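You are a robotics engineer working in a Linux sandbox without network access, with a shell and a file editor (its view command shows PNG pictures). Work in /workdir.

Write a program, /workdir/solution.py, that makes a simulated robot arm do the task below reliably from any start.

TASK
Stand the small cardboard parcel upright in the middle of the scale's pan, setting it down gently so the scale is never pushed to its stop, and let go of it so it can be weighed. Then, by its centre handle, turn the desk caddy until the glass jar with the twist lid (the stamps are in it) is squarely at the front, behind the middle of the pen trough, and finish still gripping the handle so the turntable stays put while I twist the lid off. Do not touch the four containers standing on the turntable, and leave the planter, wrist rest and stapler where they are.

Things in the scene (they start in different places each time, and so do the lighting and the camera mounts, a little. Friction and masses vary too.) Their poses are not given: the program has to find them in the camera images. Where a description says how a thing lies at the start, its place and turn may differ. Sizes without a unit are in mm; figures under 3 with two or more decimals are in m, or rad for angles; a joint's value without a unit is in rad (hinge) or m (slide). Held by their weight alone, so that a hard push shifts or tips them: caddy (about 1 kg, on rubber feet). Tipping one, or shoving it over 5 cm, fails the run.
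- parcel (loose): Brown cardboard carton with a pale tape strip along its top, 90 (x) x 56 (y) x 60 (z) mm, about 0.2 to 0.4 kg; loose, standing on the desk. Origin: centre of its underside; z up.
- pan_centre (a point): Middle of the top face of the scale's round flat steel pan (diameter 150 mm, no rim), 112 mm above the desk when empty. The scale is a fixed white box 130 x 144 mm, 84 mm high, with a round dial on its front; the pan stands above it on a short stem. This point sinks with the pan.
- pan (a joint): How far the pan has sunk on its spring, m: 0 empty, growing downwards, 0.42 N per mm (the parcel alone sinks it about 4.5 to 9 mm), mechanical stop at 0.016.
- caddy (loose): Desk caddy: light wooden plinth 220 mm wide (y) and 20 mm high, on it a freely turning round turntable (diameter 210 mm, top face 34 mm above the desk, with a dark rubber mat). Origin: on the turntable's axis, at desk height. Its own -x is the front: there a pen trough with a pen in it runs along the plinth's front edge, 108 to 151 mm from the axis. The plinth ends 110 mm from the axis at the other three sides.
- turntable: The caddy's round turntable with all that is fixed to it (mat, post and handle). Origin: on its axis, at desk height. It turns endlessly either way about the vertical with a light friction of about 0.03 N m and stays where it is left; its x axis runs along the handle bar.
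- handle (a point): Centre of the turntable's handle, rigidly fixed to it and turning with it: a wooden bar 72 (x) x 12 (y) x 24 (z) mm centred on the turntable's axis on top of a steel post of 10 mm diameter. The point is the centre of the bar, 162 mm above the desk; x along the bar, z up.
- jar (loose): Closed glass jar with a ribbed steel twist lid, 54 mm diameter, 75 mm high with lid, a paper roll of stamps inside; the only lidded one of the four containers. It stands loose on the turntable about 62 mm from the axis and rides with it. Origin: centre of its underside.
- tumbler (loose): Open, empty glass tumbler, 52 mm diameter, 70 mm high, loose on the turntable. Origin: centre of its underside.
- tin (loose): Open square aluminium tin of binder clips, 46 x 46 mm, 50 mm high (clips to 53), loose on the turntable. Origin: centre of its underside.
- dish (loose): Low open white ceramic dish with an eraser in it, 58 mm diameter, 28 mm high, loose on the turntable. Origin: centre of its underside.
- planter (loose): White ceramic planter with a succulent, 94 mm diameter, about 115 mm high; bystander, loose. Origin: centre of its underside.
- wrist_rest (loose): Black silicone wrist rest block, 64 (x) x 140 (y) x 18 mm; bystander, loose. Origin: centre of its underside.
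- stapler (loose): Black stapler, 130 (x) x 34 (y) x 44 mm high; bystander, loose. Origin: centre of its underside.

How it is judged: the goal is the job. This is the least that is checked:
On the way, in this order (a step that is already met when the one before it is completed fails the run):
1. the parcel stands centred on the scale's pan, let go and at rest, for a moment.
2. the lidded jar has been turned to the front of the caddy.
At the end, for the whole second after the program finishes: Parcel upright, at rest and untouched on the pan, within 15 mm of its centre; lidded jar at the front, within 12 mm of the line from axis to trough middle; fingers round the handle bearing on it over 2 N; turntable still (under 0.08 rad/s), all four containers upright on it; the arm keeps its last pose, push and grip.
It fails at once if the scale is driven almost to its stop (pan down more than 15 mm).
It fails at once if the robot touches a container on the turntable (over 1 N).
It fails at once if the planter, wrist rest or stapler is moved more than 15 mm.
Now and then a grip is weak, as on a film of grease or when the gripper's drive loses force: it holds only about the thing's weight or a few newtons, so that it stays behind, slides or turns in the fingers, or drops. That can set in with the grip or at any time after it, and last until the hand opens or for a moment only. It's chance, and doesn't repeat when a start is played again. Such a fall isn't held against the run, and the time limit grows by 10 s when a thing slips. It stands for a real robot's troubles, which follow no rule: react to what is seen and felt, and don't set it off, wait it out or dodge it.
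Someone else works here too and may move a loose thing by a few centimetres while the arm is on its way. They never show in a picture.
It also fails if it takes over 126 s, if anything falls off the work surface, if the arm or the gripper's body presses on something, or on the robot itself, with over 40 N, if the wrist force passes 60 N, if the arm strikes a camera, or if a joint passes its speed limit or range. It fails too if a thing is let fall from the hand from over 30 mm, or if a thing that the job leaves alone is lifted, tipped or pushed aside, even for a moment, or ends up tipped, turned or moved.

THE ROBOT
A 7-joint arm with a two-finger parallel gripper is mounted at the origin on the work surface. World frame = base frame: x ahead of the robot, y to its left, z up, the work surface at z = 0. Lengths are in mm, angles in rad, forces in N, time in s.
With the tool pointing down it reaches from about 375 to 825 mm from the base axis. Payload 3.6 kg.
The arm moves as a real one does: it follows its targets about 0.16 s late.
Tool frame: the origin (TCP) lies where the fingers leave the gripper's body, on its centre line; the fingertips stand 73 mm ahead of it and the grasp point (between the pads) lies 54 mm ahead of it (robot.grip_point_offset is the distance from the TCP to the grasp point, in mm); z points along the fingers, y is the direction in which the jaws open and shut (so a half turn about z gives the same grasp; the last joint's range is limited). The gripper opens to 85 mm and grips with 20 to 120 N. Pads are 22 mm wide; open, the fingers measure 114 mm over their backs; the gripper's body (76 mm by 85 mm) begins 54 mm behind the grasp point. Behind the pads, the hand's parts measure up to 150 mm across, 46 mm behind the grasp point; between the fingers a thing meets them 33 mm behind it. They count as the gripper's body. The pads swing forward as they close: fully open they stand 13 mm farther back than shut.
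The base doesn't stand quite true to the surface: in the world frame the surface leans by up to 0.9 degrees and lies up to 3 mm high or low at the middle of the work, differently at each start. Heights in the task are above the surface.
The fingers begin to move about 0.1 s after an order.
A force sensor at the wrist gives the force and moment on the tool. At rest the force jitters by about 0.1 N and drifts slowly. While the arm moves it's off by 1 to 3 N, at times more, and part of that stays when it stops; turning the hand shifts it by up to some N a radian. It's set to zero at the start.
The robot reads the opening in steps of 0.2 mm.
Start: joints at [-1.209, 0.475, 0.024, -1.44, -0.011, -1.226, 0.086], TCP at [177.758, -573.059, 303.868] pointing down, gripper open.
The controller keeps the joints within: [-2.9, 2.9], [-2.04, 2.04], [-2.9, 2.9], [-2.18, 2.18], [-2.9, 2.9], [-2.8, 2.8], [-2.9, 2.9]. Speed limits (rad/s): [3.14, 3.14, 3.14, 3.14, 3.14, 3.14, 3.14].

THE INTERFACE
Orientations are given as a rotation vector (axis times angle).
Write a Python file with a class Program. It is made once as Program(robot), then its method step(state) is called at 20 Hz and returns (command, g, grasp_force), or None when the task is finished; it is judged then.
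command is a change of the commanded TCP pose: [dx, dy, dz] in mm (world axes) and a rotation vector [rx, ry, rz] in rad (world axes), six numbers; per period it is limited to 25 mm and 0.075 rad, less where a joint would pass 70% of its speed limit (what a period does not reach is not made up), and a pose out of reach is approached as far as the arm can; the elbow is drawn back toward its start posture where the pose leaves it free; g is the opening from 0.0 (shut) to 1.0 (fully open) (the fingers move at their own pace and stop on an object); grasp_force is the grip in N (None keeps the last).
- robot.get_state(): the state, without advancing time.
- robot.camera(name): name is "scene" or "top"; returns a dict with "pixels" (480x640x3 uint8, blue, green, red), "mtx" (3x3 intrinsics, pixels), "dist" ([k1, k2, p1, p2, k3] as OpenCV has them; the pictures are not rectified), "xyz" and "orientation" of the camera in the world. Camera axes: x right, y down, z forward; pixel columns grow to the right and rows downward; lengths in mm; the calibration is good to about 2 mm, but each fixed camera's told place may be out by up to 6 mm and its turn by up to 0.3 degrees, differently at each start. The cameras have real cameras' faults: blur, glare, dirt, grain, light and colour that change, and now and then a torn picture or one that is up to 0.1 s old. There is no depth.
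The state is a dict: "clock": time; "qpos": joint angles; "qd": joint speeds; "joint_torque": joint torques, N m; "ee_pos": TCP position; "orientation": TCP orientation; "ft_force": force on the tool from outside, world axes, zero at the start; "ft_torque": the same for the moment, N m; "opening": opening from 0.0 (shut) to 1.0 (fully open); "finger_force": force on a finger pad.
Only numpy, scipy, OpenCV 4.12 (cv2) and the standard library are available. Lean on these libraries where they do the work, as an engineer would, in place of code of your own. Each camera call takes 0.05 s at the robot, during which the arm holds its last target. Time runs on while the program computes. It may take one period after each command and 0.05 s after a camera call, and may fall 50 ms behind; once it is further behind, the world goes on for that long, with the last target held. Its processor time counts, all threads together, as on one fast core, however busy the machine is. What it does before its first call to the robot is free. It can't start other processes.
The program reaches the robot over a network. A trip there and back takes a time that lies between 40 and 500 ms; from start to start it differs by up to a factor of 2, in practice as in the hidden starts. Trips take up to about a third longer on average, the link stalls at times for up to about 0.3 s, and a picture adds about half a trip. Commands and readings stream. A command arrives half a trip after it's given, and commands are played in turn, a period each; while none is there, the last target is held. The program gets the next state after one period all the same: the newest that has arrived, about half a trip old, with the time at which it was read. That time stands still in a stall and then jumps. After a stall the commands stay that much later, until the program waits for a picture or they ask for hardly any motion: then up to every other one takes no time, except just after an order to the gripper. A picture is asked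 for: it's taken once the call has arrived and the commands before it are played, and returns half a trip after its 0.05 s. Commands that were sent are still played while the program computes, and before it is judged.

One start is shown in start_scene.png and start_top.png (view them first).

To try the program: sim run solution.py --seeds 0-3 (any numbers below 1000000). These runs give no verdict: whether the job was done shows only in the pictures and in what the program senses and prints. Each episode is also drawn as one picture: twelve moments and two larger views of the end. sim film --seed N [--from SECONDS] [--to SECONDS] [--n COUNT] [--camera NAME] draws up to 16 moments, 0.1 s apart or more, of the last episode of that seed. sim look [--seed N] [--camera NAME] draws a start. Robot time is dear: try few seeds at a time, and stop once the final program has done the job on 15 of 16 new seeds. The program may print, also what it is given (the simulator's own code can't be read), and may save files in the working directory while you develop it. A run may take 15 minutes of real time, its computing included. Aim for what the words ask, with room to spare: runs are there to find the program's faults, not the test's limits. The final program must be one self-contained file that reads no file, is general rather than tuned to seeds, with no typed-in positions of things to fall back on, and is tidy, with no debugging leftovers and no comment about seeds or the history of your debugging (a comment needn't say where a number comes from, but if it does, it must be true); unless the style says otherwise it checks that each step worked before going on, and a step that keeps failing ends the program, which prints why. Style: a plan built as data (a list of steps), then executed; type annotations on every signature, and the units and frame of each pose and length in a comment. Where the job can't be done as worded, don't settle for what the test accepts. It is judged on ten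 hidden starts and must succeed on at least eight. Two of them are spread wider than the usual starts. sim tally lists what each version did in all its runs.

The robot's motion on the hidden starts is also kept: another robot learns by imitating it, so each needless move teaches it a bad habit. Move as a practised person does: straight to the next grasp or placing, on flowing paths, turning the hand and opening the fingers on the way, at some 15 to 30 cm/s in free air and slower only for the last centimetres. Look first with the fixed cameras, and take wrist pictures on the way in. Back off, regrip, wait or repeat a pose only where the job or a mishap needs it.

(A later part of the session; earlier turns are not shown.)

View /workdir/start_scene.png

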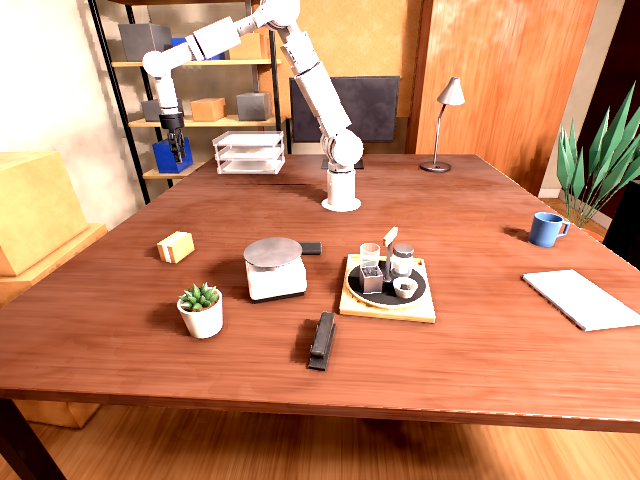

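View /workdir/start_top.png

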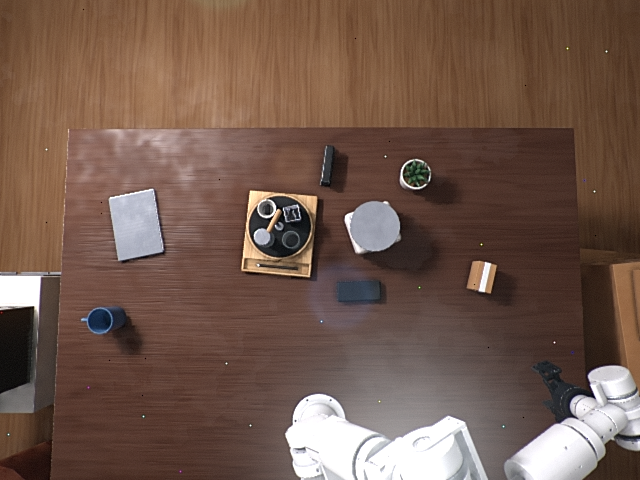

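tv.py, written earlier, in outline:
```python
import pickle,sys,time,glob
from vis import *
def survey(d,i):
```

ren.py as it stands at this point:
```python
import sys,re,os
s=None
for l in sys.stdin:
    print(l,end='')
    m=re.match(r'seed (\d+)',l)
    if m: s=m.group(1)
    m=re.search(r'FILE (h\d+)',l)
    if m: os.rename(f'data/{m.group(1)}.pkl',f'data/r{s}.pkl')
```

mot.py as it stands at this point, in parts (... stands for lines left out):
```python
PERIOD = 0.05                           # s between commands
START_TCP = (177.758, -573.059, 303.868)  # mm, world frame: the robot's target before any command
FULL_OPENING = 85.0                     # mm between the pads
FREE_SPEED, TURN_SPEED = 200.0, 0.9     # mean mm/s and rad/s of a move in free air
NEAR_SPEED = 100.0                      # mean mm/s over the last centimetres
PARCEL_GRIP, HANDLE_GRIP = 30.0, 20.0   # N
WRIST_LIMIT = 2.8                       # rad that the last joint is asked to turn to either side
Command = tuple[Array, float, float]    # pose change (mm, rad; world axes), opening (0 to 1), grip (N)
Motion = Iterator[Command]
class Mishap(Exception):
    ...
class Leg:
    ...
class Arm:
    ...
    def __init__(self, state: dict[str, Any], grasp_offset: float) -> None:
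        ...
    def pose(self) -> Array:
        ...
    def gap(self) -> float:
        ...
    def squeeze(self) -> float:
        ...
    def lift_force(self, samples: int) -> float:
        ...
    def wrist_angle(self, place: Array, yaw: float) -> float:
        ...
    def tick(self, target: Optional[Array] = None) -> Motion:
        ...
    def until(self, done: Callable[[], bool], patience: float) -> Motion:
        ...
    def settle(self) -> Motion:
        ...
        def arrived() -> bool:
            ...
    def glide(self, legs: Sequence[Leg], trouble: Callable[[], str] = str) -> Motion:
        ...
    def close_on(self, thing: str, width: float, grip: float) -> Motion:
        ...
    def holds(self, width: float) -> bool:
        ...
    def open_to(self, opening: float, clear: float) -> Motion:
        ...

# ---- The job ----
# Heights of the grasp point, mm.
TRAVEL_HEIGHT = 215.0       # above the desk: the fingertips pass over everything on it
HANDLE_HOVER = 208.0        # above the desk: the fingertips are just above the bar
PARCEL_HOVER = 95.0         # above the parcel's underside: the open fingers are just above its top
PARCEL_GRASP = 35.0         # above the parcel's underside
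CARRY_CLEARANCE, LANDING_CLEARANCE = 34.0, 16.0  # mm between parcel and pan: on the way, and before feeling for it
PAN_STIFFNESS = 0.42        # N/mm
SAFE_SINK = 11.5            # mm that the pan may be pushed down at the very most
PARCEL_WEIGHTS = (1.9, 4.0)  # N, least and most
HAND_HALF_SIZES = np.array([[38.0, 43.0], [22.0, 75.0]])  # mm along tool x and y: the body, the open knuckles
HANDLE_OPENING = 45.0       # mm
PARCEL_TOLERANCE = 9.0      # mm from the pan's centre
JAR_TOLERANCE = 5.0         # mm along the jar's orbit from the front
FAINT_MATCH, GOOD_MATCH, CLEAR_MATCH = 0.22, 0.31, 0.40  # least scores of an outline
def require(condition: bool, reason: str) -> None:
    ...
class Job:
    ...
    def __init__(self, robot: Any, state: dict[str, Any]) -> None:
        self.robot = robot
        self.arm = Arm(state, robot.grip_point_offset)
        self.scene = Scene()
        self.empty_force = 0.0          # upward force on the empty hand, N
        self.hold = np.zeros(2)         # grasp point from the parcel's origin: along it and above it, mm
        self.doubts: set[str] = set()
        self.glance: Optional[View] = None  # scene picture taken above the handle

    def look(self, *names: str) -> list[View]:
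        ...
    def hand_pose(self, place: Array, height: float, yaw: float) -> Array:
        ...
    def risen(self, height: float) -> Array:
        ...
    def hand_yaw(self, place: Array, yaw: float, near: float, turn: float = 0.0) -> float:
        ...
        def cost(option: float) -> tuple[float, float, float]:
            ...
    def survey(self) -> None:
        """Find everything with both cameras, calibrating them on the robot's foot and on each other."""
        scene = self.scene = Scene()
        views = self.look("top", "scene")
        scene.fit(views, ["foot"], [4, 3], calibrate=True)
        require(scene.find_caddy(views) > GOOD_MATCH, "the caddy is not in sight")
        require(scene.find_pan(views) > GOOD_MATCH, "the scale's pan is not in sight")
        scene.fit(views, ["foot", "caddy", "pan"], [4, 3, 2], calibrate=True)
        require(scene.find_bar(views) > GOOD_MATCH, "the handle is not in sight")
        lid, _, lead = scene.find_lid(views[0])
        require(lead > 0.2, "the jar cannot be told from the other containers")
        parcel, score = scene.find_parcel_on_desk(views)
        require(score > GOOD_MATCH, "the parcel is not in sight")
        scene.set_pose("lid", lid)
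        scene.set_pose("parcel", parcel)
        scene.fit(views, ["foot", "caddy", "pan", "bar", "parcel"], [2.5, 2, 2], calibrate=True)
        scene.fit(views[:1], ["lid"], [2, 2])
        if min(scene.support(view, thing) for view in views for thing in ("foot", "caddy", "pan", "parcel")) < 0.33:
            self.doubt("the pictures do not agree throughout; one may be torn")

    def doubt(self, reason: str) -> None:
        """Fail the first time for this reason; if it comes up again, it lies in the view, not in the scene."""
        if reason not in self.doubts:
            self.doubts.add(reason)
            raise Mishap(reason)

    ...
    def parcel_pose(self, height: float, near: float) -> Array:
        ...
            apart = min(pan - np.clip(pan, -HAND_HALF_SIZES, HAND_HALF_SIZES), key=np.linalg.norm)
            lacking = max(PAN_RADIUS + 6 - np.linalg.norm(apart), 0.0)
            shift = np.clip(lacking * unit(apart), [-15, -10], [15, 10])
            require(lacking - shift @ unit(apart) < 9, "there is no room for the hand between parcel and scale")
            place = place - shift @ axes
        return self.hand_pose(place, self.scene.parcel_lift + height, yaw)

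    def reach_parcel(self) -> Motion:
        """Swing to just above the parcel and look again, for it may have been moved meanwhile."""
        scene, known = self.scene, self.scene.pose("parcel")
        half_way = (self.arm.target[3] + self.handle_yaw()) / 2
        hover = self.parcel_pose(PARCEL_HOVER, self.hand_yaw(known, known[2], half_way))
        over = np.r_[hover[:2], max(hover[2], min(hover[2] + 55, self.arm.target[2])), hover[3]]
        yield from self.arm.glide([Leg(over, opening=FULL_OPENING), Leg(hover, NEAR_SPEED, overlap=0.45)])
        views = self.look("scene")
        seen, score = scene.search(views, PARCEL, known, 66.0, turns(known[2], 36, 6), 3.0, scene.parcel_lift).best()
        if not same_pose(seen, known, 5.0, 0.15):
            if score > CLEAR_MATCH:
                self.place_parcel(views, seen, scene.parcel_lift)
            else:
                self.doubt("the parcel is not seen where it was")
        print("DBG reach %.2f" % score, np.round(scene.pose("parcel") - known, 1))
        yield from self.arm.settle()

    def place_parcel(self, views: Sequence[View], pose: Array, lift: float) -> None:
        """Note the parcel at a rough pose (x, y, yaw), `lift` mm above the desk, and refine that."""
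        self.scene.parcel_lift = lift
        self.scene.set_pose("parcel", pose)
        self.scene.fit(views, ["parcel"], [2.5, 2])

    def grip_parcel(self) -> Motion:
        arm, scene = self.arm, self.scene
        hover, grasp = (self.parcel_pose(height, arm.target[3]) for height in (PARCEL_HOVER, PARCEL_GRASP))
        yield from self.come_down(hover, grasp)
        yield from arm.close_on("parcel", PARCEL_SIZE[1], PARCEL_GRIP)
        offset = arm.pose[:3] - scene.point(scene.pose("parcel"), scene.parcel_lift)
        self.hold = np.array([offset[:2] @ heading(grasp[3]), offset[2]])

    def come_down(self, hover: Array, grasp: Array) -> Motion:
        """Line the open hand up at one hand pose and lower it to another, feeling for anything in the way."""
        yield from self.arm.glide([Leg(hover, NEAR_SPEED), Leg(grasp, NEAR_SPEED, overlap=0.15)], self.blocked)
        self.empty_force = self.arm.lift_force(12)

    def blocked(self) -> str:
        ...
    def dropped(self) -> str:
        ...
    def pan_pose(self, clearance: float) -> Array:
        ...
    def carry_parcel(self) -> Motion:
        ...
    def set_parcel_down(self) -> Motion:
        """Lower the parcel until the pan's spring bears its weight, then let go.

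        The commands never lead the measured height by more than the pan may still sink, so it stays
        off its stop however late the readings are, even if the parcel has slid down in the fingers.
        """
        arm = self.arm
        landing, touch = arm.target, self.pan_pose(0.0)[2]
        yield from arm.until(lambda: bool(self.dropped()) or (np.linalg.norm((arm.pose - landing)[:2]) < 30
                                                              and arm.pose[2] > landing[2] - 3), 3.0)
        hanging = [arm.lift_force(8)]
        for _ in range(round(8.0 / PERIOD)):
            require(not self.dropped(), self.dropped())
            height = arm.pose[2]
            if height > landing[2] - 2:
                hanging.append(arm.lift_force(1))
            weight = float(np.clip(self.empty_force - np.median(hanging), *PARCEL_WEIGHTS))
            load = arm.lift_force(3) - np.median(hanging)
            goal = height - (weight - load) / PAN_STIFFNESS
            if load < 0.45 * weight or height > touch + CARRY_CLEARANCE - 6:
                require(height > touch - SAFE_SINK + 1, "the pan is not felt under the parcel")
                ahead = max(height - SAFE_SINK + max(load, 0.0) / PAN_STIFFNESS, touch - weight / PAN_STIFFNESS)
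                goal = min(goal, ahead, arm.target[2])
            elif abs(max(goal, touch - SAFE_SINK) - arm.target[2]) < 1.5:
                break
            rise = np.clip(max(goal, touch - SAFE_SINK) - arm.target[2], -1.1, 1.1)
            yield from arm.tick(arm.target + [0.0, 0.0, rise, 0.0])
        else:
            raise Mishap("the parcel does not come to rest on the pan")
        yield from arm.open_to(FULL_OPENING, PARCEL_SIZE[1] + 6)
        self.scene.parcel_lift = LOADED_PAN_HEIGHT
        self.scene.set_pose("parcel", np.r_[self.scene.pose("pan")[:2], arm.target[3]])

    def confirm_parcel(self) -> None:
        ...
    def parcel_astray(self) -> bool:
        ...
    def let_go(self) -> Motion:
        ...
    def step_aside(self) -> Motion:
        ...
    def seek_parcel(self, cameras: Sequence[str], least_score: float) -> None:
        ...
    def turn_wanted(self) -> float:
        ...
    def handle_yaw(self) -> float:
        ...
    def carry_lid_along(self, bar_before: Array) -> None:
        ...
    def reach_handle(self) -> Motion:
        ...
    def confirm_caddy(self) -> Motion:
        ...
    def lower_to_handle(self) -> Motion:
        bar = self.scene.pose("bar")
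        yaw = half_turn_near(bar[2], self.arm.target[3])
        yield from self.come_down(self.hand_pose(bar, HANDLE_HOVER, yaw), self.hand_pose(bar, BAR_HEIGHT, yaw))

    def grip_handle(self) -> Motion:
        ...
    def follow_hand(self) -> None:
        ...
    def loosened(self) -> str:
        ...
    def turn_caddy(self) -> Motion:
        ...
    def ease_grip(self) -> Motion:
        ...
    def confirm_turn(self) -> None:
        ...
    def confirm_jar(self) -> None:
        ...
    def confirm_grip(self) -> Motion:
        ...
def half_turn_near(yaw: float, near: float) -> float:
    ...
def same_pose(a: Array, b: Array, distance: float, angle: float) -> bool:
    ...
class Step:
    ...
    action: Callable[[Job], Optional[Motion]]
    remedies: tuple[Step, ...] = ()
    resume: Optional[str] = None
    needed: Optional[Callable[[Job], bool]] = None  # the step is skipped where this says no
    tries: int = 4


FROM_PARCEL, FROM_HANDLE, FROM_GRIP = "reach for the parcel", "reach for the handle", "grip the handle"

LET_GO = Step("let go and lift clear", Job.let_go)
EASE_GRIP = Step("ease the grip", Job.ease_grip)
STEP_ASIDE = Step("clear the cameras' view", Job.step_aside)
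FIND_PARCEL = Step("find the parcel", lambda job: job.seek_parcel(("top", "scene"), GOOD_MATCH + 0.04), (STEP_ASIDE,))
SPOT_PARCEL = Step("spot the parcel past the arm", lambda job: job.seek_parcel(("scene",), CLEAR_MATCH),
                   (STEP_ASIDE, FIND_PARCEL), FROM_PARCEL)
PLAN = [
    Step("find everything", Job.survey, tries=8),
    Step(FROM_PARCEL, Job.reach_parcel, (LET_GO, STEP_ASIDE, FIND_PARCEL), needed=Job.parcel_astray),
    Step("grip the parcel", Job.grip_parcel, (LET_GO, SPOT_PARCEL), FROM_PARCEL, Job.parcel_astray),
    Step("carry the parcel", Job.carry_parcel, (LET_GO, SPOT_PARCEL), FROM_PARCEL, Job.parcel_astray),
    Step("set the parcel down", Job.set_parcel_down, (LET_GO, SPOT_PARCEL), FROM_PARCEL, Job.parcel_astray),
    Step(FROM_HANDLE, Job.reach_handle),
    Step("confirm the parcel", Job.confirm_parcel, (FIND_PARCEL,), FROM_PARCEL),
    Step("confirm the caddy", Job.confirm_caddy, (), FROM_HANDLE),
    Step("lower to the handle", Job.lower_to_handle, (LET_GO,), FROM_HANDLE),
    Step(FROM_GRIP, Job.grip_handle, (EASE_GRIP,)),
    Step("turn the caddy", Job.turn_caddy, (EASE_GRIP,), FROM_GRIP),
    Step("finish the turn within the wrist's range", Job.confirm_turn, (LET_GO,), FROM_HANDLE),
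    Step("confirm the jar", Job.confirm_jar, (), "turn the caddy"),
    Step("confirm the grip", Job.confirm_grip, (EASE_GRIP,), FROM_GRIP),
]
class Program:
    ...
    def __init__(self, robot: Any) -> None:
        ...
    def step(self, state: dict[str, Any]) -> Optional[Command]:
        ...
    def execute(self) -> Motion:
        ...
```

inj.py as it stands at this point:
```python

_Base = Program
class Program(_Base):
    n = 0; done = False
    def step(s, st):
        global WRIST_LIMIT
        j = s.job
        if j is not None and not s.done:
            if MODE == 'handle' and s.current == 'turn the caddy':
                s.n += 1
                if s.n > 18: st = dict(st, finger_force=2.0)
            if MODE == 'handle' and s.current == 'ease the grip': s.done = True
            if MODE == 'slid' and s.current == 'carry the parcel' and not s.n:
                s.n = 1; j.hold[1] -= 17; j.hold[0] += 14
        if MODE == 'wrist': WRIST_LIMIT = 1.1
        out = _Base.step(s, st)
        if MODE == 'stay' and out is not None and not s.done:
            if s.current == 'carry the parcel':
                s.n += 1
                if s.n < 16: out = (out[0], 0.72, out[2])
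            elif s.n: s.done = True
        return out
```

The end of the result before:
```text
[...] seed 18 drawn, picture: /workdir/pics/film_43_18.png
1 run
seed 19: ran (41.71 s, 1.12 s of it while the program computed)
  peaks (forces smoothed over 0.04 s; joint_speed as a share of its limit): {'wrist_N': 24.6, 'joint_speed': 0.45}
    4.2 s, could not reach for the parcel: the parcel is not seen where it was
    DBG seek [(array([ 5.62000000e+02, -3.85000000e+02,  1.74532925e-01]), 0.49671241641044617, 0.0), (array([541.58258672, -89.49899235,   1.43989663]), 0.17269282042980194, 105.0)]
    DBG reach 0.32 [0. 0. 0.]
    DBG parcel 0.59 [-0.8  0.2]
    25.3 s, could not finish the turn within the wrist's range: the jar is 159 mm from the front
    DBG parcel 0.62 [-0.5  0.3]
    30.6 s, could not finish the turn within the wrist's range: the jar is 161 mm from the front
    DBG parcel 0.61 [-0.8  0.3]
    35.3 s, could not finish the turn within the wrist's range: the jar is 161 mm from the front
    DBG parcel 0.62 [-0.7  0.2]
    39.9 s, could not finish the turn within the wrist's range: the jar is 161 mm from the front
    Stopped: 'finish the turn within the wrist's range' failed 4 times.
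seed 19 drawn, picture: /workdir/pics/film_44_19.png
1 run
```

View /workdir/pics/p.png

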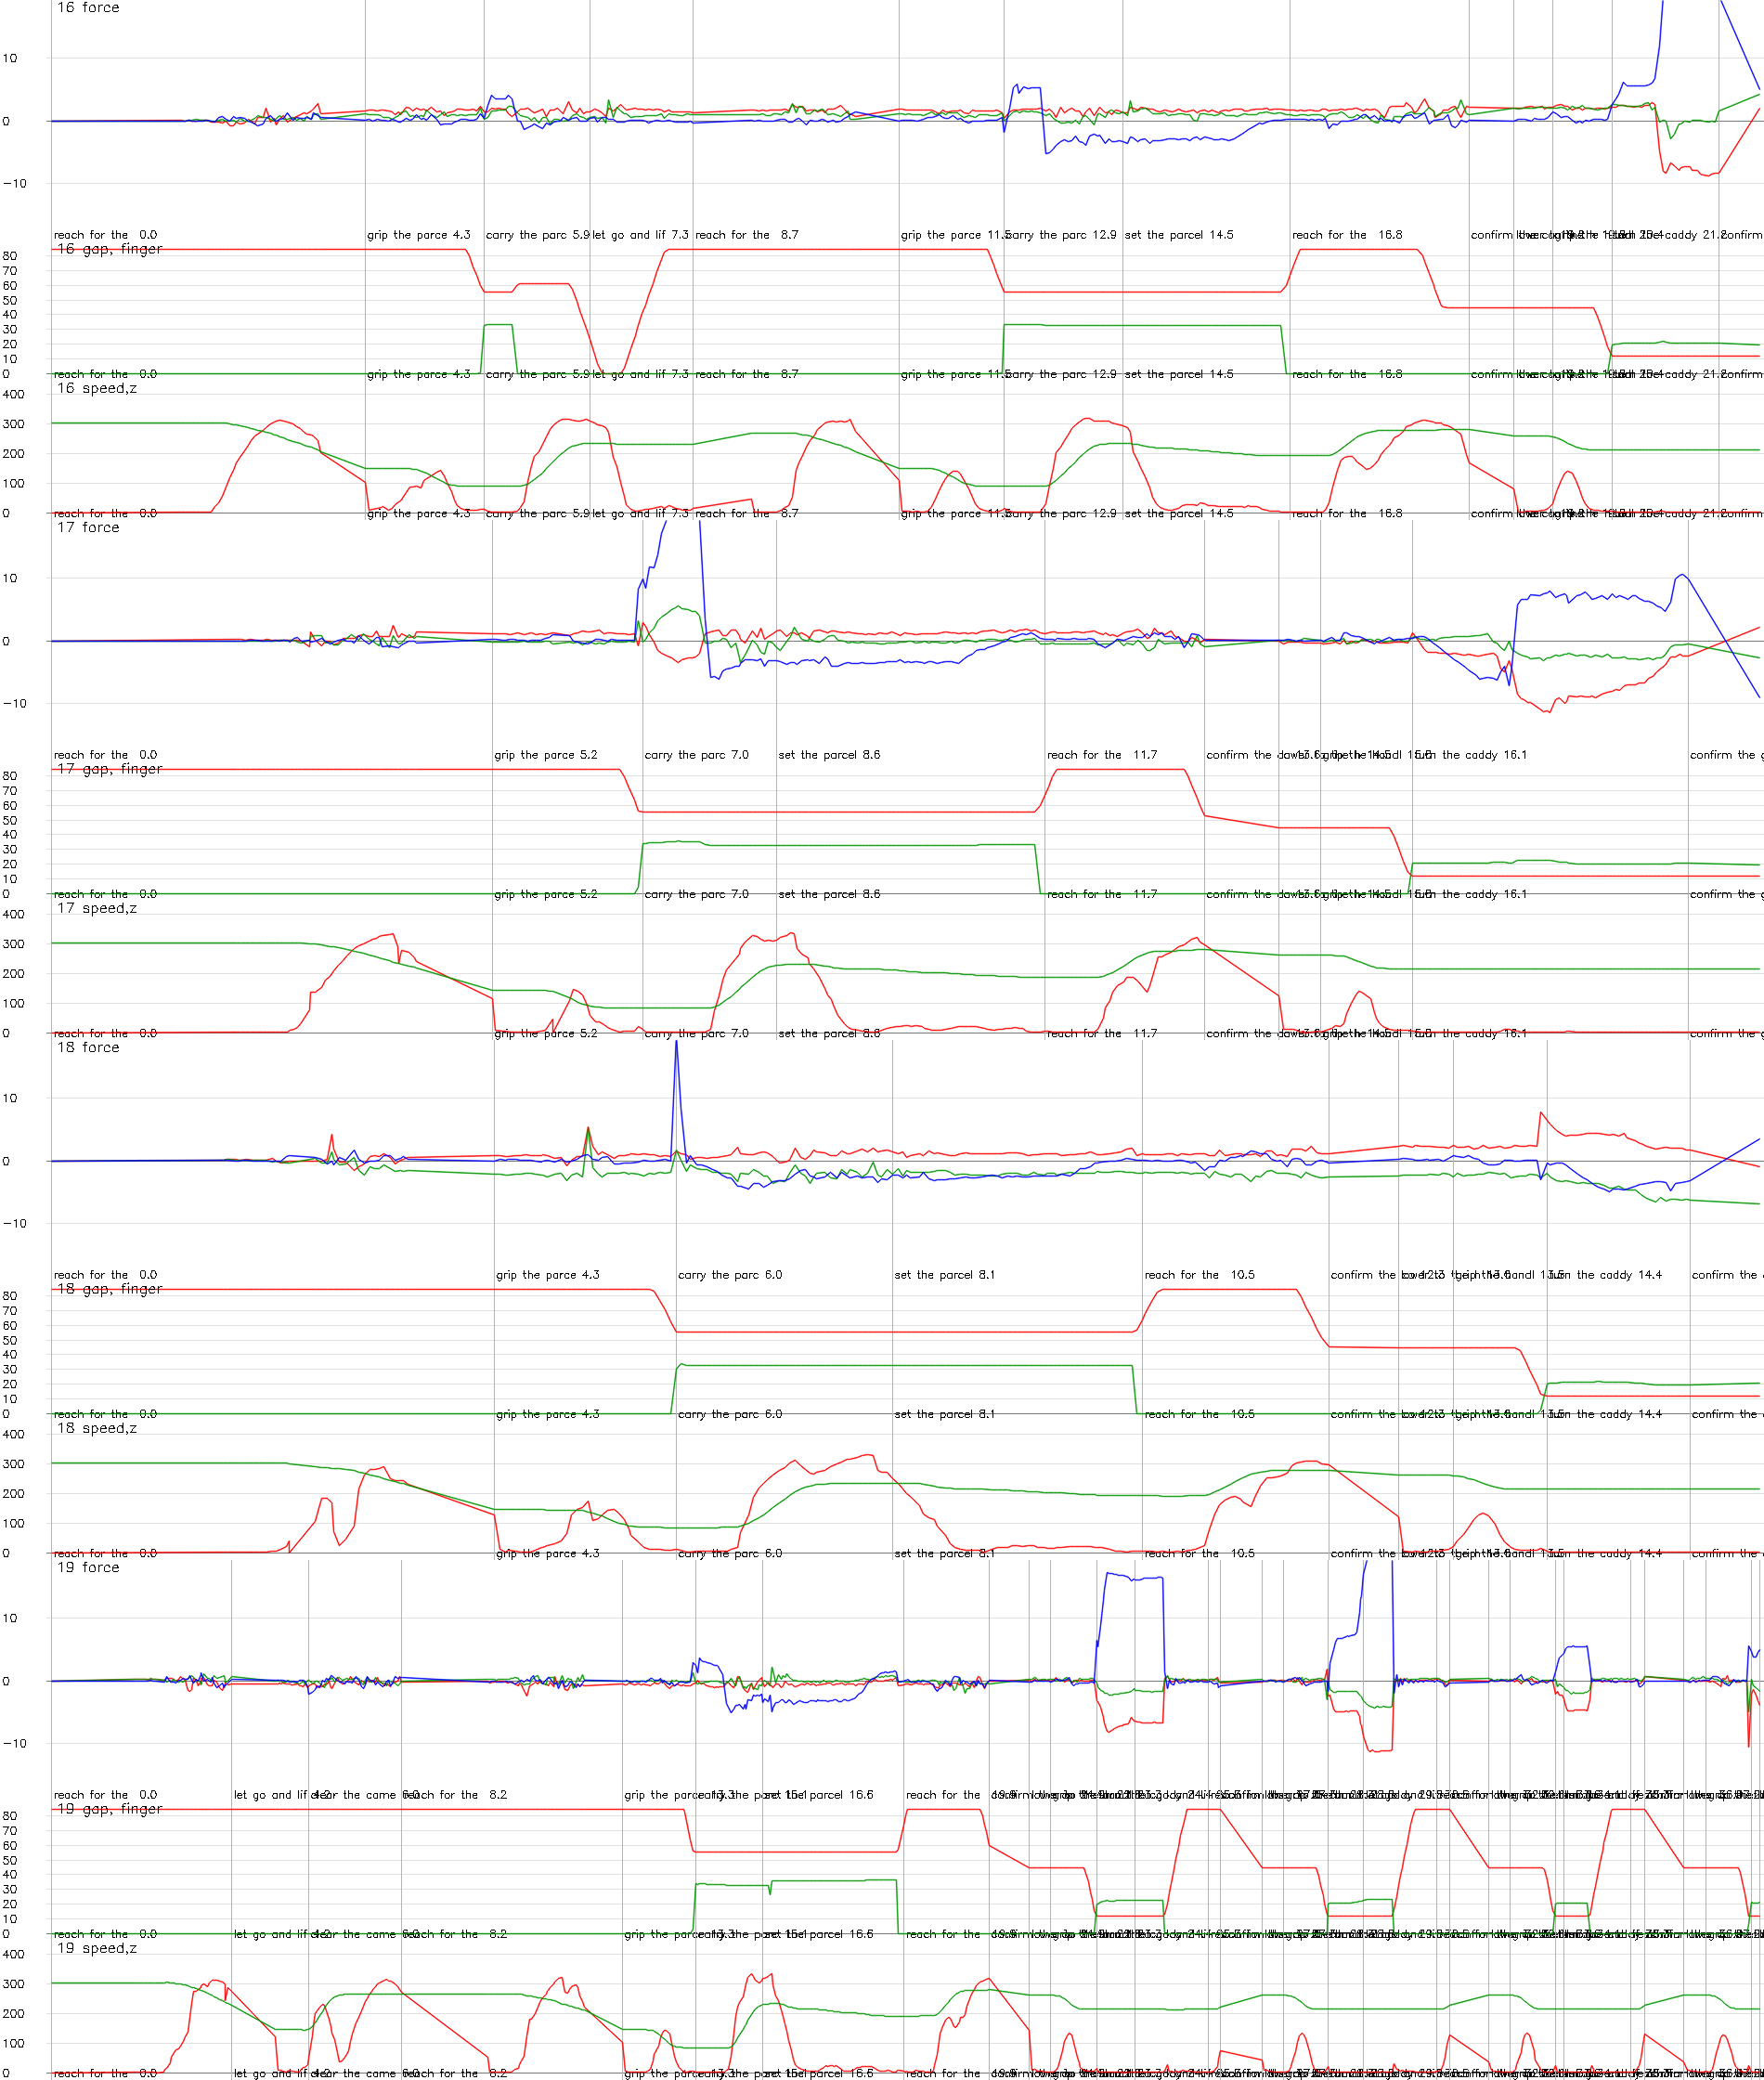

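```bash
cd /workdir; cat > t4.py <<'E'
from tv import *
D=pickle.load(open('data/r19.pkl','rb'));print(D['est'][[17,18,24,25]])
for st,out,T,tag in D['st']:
    if 16.3<st['clock']<20.1: print('%.2f'%st['clock'],tag[:5],st['ee_pos']-[0,0,53.9],'%.1f'%T[2],st['ft_force'],st['ft_torque'],'%.1f %.1f'%(st['opening']*85,st['finger_force']))
E
python3 t4.py | awk 'NR<22||NR%3==0'; sim film --seed 19 --from 15.8 --to 17.3 --n 12 --camera scene; sim tally
```

```text
[ 583.58 -116.5   582.91 -116.28]
16.35 carry [ 566.44 -346.66  142.92] 175.2 [-0.43 -0.56 -3.22] [-0.04 -0.1   0.  ] 55.3 33.0
16.39 carry [ 567.43 -336.31  151.57] 171.3 [-1.34 -1.2  -2.24] [-0.01 -0.04  0.01] 55.3 33.0
16.44 carry [ 568.48 -323.43  160.33] 166.6 [-0.8  -1.24 -2.39] [-0.03 -0.03  0.01] 55.3 33.0
16.50 carry [ 569.65 -307.52  168.25] 162.5 [-0.03 -1.4  -2.34] [-0.02 -0.03  0.01] 55.3 33.0
16.53 carry [ 570.34 -298.04  171.5 ] 160.1 [ 0.11 -0.68 -2.43] [-0.02 -0.03  0.  ] 55.3 33.0
16.58 carry [ 571.15 -282.99  174.77] 159.7 [ 0.5  -0.88 -2.21] [-0.03 -0.05  0.01] 55.3 33.0
16.62 set t [ 571.6  -272.5   176.01] 159.7 [-0.19 -0.25 -3.52] [-0.   -0.01  0.01] 55.3 32.9
16.67 set t [ 572.65 -256.66  177.1 ] 159.7 [-0.95  0.1  -2.93] [-0.   -0.01  0.01] 55.3 32.9
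16.74 set t [ 574.84 -232.45  177.97] 159.7 [-0.17 -0.55 -3.29] [-0.01 -0.03  0.02] 55.3 32.9
16.79 set t [ 576.46 -215.95  178.23] 159.7 [-0.8  -0.75 -2.33] [-0.01 -0.02  0.01] 55.5 26.5
16.84 set t [ 578.25 -199.32  178.31] 159.7 [-0.8   2.13 -5.  ] [ 0.29 -0.11  0.01] 55.3 36.0
16.86 set t [ 578.69 -194.4   178.32] 159.7 [-1.09  1.69 -4.33] [ 0.2  -0.08  0.01] 55.3 36.0
16.91 set t [ 579.59 -181.5   178.42] 159.7 [-0.54 -0.35 -3.45] [ 0.   -0.04  0.01] 55.3 35.9
16.99 set t [ 580.8  -161.37  178.28] 159.7 [-0.49  1.02 -3.51] [ 0.07 -0.04  0.01] 55.3 35.9
17.04 set t [ 581.53 -150.78  177.45] 159.7 [-1.07  0.23 -3.08] [ 0.08 -0.03  0.01] 55.3 35.9
17.09 set t [ 582.14 -141.6   175.44] 159.7 [-0.86  0.87 -3.01] [ 0.08 -0.04  0.01] 55.3 35.9
17.14 set t [ 582.33 -133.87  172.55] 159.7 [-0.12  0.45 -3.44] [ 0.09 -0.04  0.01] 55.3 36.0
17.18 set t [ 582.22 -129.58  170.82] 159.3 [-0.42  1.06 -3.46] [ 0.09 -0.03  0.01] 55.3 35.9
17.23 set t [ 582.1  -124.69  168.5 ] 158.2 [-0.6   0.69 -3.  ] [ 0.09 -0.03  0.01] 55.3 36.0
17.28 set t [ 581.88 -121.21  166.06] 157.1 [-0.55  0.29 -3.33] [ 0.08 -0.04  0.01] 55.3 36.0
17.44 set t [ 581.21 -118.66  162.16] 153.8 [-0.79 -0.   -3.31] [ 0.01 -0.04  0.  ] 55.3 36.0
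17.60 set t [ 580.91 -118.24  160.7 ] 150.5 [-0.67 -0.29 -3.42] [ 0.   -0.04  0.01] 55.3 35.9
17.73 set t [ 580.73 -117.93  160.1 ] 148.6 [-0.62 -0.26 -3.21] [ 0.   -0.04  0.01] 55.3 35.9
17.87 set t [ 580.51 -117.71  159.63] 148.3 [-0.88 -0.15 -3.26] [ 0.01 -0.01  0.  ] 55.3 35.9
18.05 set t [ 581.04 -117.58  157.38] 146.9 [-0.46  0.02 -3.19] [ 0.01 -0.04  0.01] 55.3 35.9
18.19 set t [ 580.86 -117.56  154.25] 143.6 [-0.43 -0.1  -3.18] [ 0.01 -0.04  0.  ] 55.3 35.9
18.33 set t [ 580.8  -117.49  151.14] 140.3 [-0.55  0.1  -3.06] [ 0.01 -0.03  0.01] 55.3 35.9
18.50 set t [ 580.74 -117.52  149.02] 137.5 [-0.46 -0.11 -3.07] [ 0.01 -0.04  0.01] 55.3 35.9
18.62 set t [ 580.78 -117.5   148.54] 137.4 [-0.55 -0.24 -3.14] [ 0.   -0.04  0.01] 55.3 35.9
18.79 set t [ 580.84 -117.53  147.03] 136.7 [-0.86  0.05 -2.8 ] [ 0.01 -0.02  0.  ] 55.3 36.1
18.93 set t [ 580.84 -117.47  144.54] 136.2 [-0.46  0.27 -1.79] [ 0.05  0.01 -0.  ] 55.3 36.1
19.08 set t [ 580.88 -117.46  141.2 ] 138.4 [-0.08  0.15 -0.23] [ 0.1   0.04 -0.01] 55.3 36.2
19.24 set t [ 580.9  -117.44  138.5 ] 138.4 [0.15 0.48 0.39] [ 0.13  0.03 -0.02] 55.3 36.3
19.40 set t [ 580.9  -117.44  137.65] 138.4 [-0.12  0.65  1.24] [ 0.17  0.04 -0.02] 55.3 36.4
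19.54 set t [ 580.9  -117.41  136.86] 138.4 [0.13 0.7  1.28] [ 0.19  0.01 -0.02] 55.3 36.4
19.70 set t [ 580.88 -117.42  136.61] 138.4 [0.33 0.72 1.51] [ 0.17 -0.02 -0.02] 55.3 36.4
19.78 set t [ 580.48 -117.57  136.58] 138.4 [-0.85 -0.2  -0.29] [ 0.   -0.01  0.  ] 57.7 0.0
19.97 reach [ 579.65 -117.55  136.58] 149.0 [-0.49 -0.16  0.13] [ 0.   -0.03  0.01] 82.5 0.0
picture: /workdir/pics/part_0_19.png
version 1, cap.py: 4 runs, on seeds 0-3; peak wrist force 1 N, highest fall 0 mm, largest shift of a thing to be left alone 0 mm
version 2, cap.py: 20 runs, on seeds 4-23; peak wrist force 0 N, highest fall 0 mm, largest shift of a thing to be left alone 0 mm
version 3, dev.py: 4 runs, on seeds 0-3; peak wrist force 22 N, highest fall 0 mm, largest shift of a thing to be left alone 0 mm
version 4, dev.py: 4 runs, on seeds 4-7; peak wrist force 28 N, highest fall 0 mm, largest shift of a thing to be left alone 0 mm
version 5, dev.py: 8 runs, on seeds 8-15; peak wrist force 26 N, highest fall 0 mm, largest shift of a thing to be left alone 0 mm
version 6, dev_stay.py: 1 runs, on seeds 16; peak wrist force 23 N, highest fall 0 mm, largest shift of a thing to be left alone 0 mm
version 7, dev_slid.py: 1 runs, on seeds 17; peak wrist force 24 N, highest fall 0 mm, largest shift of a thing to be left alone 0 mm
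version 8, dev_handle.py: 1 runs, on seeds 18; peak wrist force 10 N, highest fall 0 mm, largest shift of a thing to be left alone 0 mm
version 9, dev_wrist.py: 1 runs, on seeds 19; peak wrist force 25 N, highest fall 0 mm, largest shift of a thing to be left alone 0 mm
The program as it stands hasn't run.
```

```bash
cd /workdir; python3 - <<'E'
s=open('mot.py').read()
def rep(a,b):
    global s
    assert s.count(a)==1,a
    s=s.replace(a,b)
def between(a,b,new):
    global s
    i=s.index(a);j=s.index(b,i);s=s[:i]+new+s[j:]
between("    def reach_parcel","    def place_parcel",'''    def reach_parcel(self) -> Motion:
        """Swing to just above the parcel and look again, for it may have been moved meanwhile.

        If the scene camera sees it badly, stop short of it, where the top camera still sees past the hand.
        """
        arm, scene, known = self.arm, self.scene, self.scene.pose("parcel")
        half_way = (arm.target[3] + self.handle_yaw()) / 2
        hover = self.parcel_pose(PARCEL_HOVER, self.hand_yaw(known, known[2], half_way))
        if self.parcel_in_view:
            over = np.r_[hover[:2], np.clip(arm.target[2], hover[2], hover[2] + 55), hover[3]]
            yield from arm.glide([Leg(over, opening=FULL_OPENING), Leg(hover, NEAR_SPEED, overlap=0.45)])
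            views, least_score = self.look("scene"), CLEAR_MATCH
        else:
            short = np.r_[115 * unit(START_TCP[:2] - known[:2]), 45.0, 0.0]
            yield from arm.glide([Leg(hover + short, opening=FULL_OPENING)])
            views, least_score = self.look("scene", "top"), GOOD_MATCH
        seen, score = scene.search(views, PARCEL, known, 66.0, turns(known[2], 36, 6), 3.0, scene.parcel_lift).best()
        if not same_pose(seen, known, 5.0, 0.15):
            if score > least_score:
                self.place_parcel(views, seen, scene.parcel_lift)
            else:
                self.parcel_in_view = False
                self.doubt("the parcel is not seen where it was")
        print("DBG reach %.2f" % score, len(views), np.round(scene.pose("parcel") - known, 1))
        yield from arm.settle()

''')
rep('''        scene.fit(views[:1], ["lid"], [2, 2])
''','''        scene.fit(views[:1], ["lid"], [2, 2])
        parcel = scene.pose("parcel")
        self.parcel_in_view = scene.search(views[1:], PARCEL, parcel, 3.0, parcel[2:], 3.0).best()[1] > CLEAR_MATCH + 0.07
''')
rep("        self.doubts:","        self.parcel_in_view = True      # whether the scene camera alone can follow it\n        self.doubts:")
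rep('''        hover, grasp = (self.parcel_pose(height, arm.target[3]) for height in (PARCEL_HOVER, PARCEL_GRASP))
        yield from self.come_down(hover, grasp)
''','''        grasp = self.parcel_pose(PARCEL_GRASP, arm.target[3])
        yield from self.come_down(grasp)
''')
between("    def come_down","        self.empty_force = self.arm.lift_force(12)",'''    def come_down(self, grasp: Array) -> Motion:
        """Line the open hand up over a hand pose and lower it there, feeling for anything in the way."""
        over = np.r_[grasp[:2], self.arm.target[2], grasp[3]]
        overlap = 0.15 if over[2] - grasp[2] < 80 else 0.35
        yield from self.arm.glide([Leg(over), Leg(grasp, NEAR_SPEED, overlap)], self.blocked)
''')
rep('''        yaw = half_turn_near(bar[2], self.arm.target[3])
        yield from self.come_down(self.hand_pose(bar, HANDLE_HOVER, yaw), self.hand_pose(bar, BAR_HEIGHT, yaw))''','''        yield from self.come_down(self.hand_pose(bar, BAR_HEIGHT, half_turn_near(bar[2], self.arm.target[3])))''')
rep("34.0, 16.0  #","34.0, 15.0  #")
rep("SAFE_SINK = 11.5            # mm that the pan may be pushed down at the very most","SAFE_LEAD = 10.5            # mm that the commands may be below the measured height while feeling for the pan\nDEEPEST_SINK = 12.0         # mm below the empty pan that the parcel is ever commanded to")
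rep("height > touch - SAFE_SINK + 1","height > touch - DEEPEST_SINK + 1")
rep("max(height - SAFE_SINK +","max(height - SAFE_LEAD +")
s=s.replace("touch - SAFE_SINK","touch - DEEPEST_SINK").replace("-1.1, 1.1","-0.85, 0.85")
open('mot.py','w').write(s)
E
cat > inj.py <<'E'

_Base = Program
if MODE == 'wrist': WRIST_LIMIT = 1.6
if MODE == 'offc':
    _pp = Job.pan_pose
    Job.pan_pose = lambda j, c: _pp(j, c) + (np.array([14., 12., 0, 0]) if not hasattr(j, 'once') else 0)
class Program(_Base):
    n = 0; done = False
    def step(s, st):
        j = s.job
        if j is not None and not s.done:
            if MODE == 'handle' and s.current == 'turn the caddy':
                s.n += 1
                if s.n > 12: st = dict(st, finger_force=2.0)
            if MODE == 'handle' and s.current == 'ease the grip': s.done = True
            if MODE == 'offc' and s.current == 'reach for the handle': j.once = 1
        return _Base.step(s, st)
E
for a in "wrist 19" "offc 22" "handle 0"; do set -- $a; (cat vis.py mot.py; echo "MODE='$1'"; cat inj.py logw.py) > dev_$1.py; sim run dev_$1.py --seeds $2 | python3 ren.py | grep -v 'FILE\|printed'; done; python3 plot.py fgv 19 22 0
```

View /workdir/pics/p.png

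```text
seed 19: ran (32.47 s, 1.13 s of it while the program computed)
  peaks (forces smoothed over 0.04 s; joint_speed as a share of its limit): {'wrist_N': 20.5, 'joint_speed': 0.45}
    DBG reach 0.50 2 [0. 0. 0.]
    DBG parcel 0.6 [-0.6  0.2]
    19.2 s, could not finish the turn within the wrist's range: the jar is 128 mm from the front
    DBG parcel 0.61 [-0.6  0.3]
    DBG lid 1.25 0.99 -0.2 shift [-3.6  4.6] 0.49
    Done: the parcel is on the scale, the jar is at the front and the handle is held.
seed 19 drawn, picture: /workdir/pics/film_45_19.png
1 run
seed 22: ran (36.71 s, 1.68 s of it while the program computed)
  peaks (forces smoothed over 0.04 s; joint_speed as a share of its limit): {'wrist_N': 14.94, 'joint_speed': 0.36}
    DBG reach 0.50 2 [0. 0. 0.]
    DBG parcel 0.57 [19.7 14. ]
    15.4 s, could not confirm the parcel: it is not seen on the middle of the pan
    DBG seek [(array([712.        , 215.        ,   1.65806279]), 0.18469634652137756, 0.0), (array([ 596.34816016, -101.21033029,   -1.43989663]), 0.4823627471923828, 105.0)]
    DBG reach 0.36 2 [0. 0. 0.]
    DBG parcel 0.54 [5.7 1.2]
    DBG lid 1.26 0.99 -0.3 shift [2.  1.4] -0.03
    Done: the parcel is on the scale, the jar is at the front and the handle is held.
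seed 22 drawn, picture: /workdir/pics/film_46_22.png
1 run
seed 0: ran (20.92 s, 1.02 s of it while the program computed)
  peaks (forces smoothed over 0.04 s; joint_speed as a share of its limit): {'wrist_N': 16.78, 'joint_speed': 0.38}
    DBG reach 0.50 2 [0. 0. 0.]
    DBG parcel 0.48 [-2.2 -1.9]
    14.8 s, could not turn the caddy: the grip on the handle has gone weak
    DBG lid 0.49 0.58 -10.9 shift [ 0.8 -0.4] 1.98
    Done: the parcel is on the scale, the jar is at the front and the handle is held.
seed 0 drawn, picture: /workdir/pics/film_47_0.png
1 run
```

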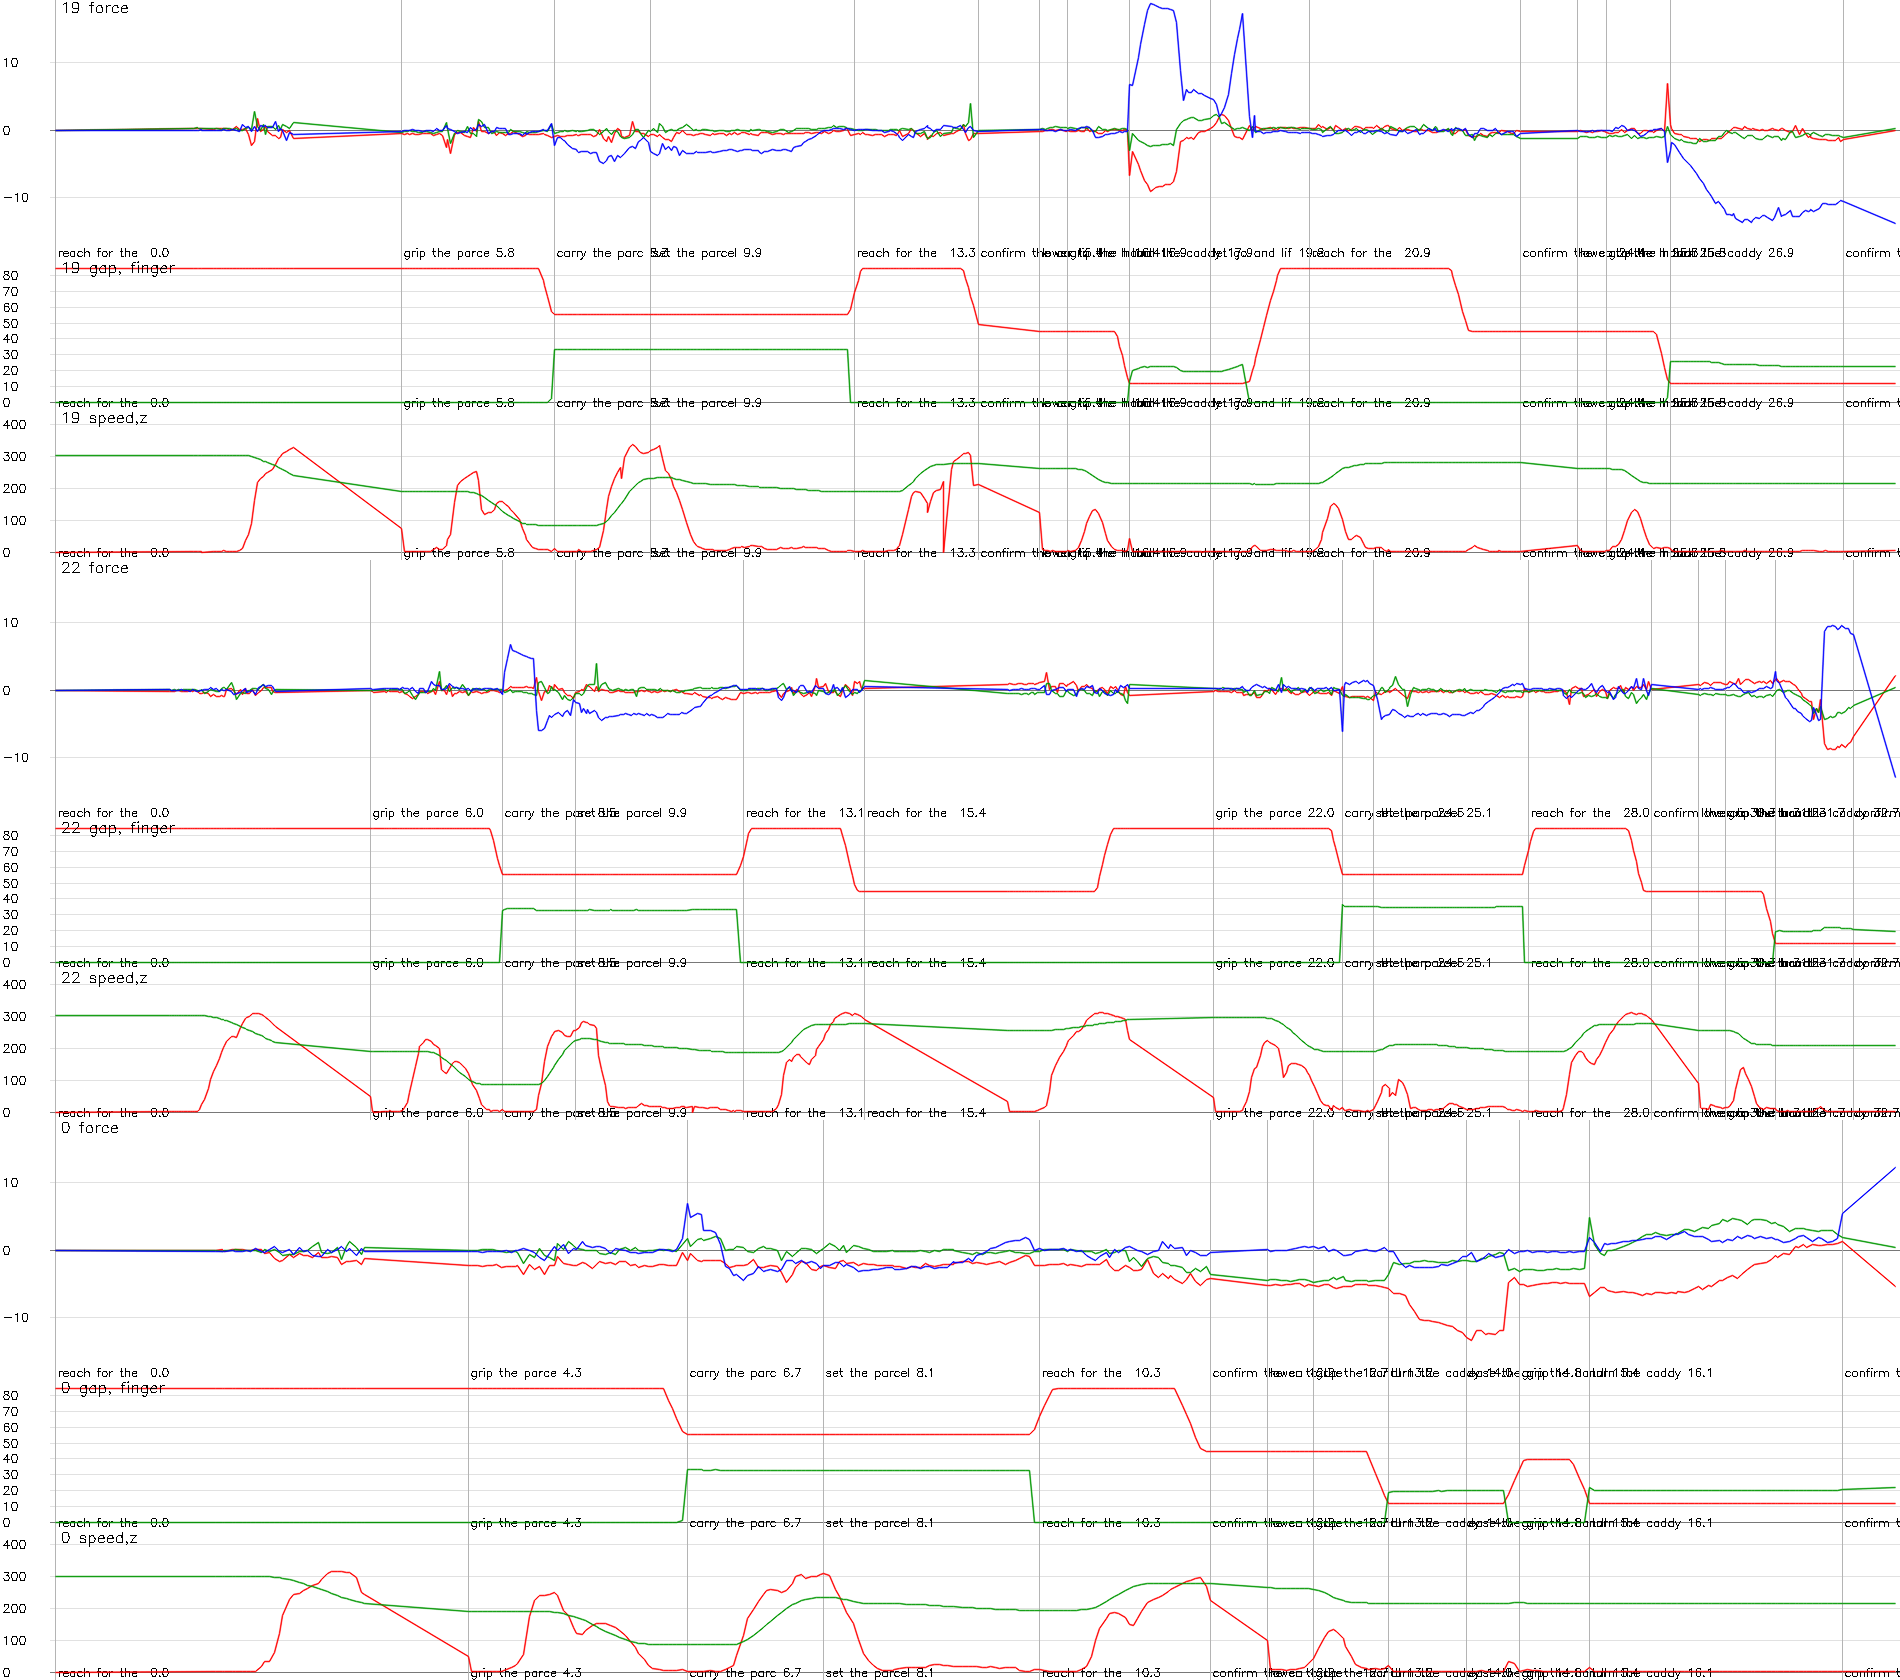

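```bash
cd /workdir; cat > sink.py <<'E'
from tv import *
def show(s,verbose=False):
    D=pickle.load(open(f'data/r{s}.pkl','rb'));L=D['st']
    I=[i for i,l in enumerate(L) if l[3].startswith('set the')];I=[i for i in I if i-I[0]==I.index(i)]
    z=np.array([L[i][0]['ee_pos'][2]-53.9 for i in I]);f=np.array([L[i][0]['ft_force'][2] for i in I]);T=np.array([L[i][2][2] for i in I]);held=np.array([L[i][0]['finger_force']>10 for i in I])
    land=L[I[0]-1][2][2];m=(z<land+1)&(z>land-9);h=np.median(f[m]);pk=np.max(np.convolve(f[held],np.ones(3)/3,'valid')[-15:])
    c=held&(f>h+.8)&(z<land-6);zc=np.mean(z[c]+(f[c]-h)/.42)
    H=np.array([l[0]['ft_force'] for l in L if l[3].startswith(('turn','confirm the g'))])
    print(s,'W %.2f end Fz %.2f sink by force %.1f by travel %.1f contact below landing %.1f dur %.1f | handle Fz %.0f..%.0f'%(-h,pk,(pk-h)/.42,zc-z[held][-15:].min(),land-zc,len(I)*.05,H[:,2].min(),H[:,2].max()))
    if verbose: print(np.c_[z-land,T-land,f][::2].T)
for s in sys.argv[1:]: show(s.strip('v'),s.endswith('v'))
E
python3 sink.py 0v 8 9 10 11 12 13 14 15 16 18 19 22
```

```text
0 W 2.63 end Fz 1.62 sink by force 10.1 by travel 10.3 contact below landing 9.7 dur 2.2 | handle Fz -3..12
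[[ 19.94  19.11  14.41   6.98   2.19   0.86   0.45   0.19  -0.49  -2.    -3.26  -4.68  -7.03  -8.69  -9.91 -12.49 -14.16 -15.62 -17.04 -18.38 -19.72 -19.89 -20.02]
 [  0.     0.     0.    -0.85  -2.55  -4.25  -5.95  -7.65  -9.35 -11.05 -12.75 -14.45 -16.15 -17.85 -18.7  -20.4  -20.4  -18.7  -18.7  -18.7  -18.7  -18.7  -18.7 ]
 [ -2.3   -1.85  -2.47  -2.64  -3.02  -2.89  -2.7   -2.61  -2.87  -2.47  -2.67  -2.44  -2.63  -2.61  -1.89  -1.18  -0.86  -0.17   0.32   1.13   1.45   1.83  -0.12]]
8 W 2.00 end Fz -0.17 sink by force 4.4 by travel 4.8 contact below landing 15.9 dur 2.1 | handle Fz 1..15
9 W 2.18 end Fz -0.45 sink by force 4.1 by travel 4.5 contact below landing 18.0 dur 2.5 | handle Fz -6..-1
10 W 2.44 end Fz -0.31 sink by force 5.1 by travel 5.2 contact below landing 16.3 dur 3.2 | handle Fz 0..22
11 W 2.62 end Fz 0.42 sink by force 7.2 by travel 7.5 contact below landing 15.7 dur 2.2 | handle Fz -3..9
12 W 3.12 end Fz 0.68 sink by force 9.1 by travel 9.5 contact below landing 15.7 dur 3.0 | handle Fz 1..18
13 W 2.68 end Fz 0.05 sink by force 6.5 by travel 7.1 contact below landing 15.6 dur 2.7 | handle Fz 0..24
14 W 3.49 end Fz 0.89 sink by force 10.4 by travel 10.7 contact below landing 12.8 dur 3.1 | handle Fz -13..-3
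15 W 1.77 end Fz 0.23 sink by force 4.8 by travel 4.8 contact below landing 16.0 dur 3.0 | handle Fz -13..-1
16 W 2.88 end Fz 0.13 sink by force 7.2 by travel 7.6 contact below landing 16.5 dur 2.2 | handle Fz 3..22
18 W 2.58 end Fz 0.20 sink by force 6.6 by travel 7.3 contact below landing 15.1 dur 2.4 | handle Fz -5..3
19 W 3.07 end Fz 0.23 sink by force 7.8 by travel 8.0 contact below landing 14.6 dur 3.4 | handle Fz -14..19
22 W 3.67 end Fz 0.64 sink by force 10.3 by travel 10.4 contact below landing 14.8 dur 3.2 | handle Fz -13..10
```

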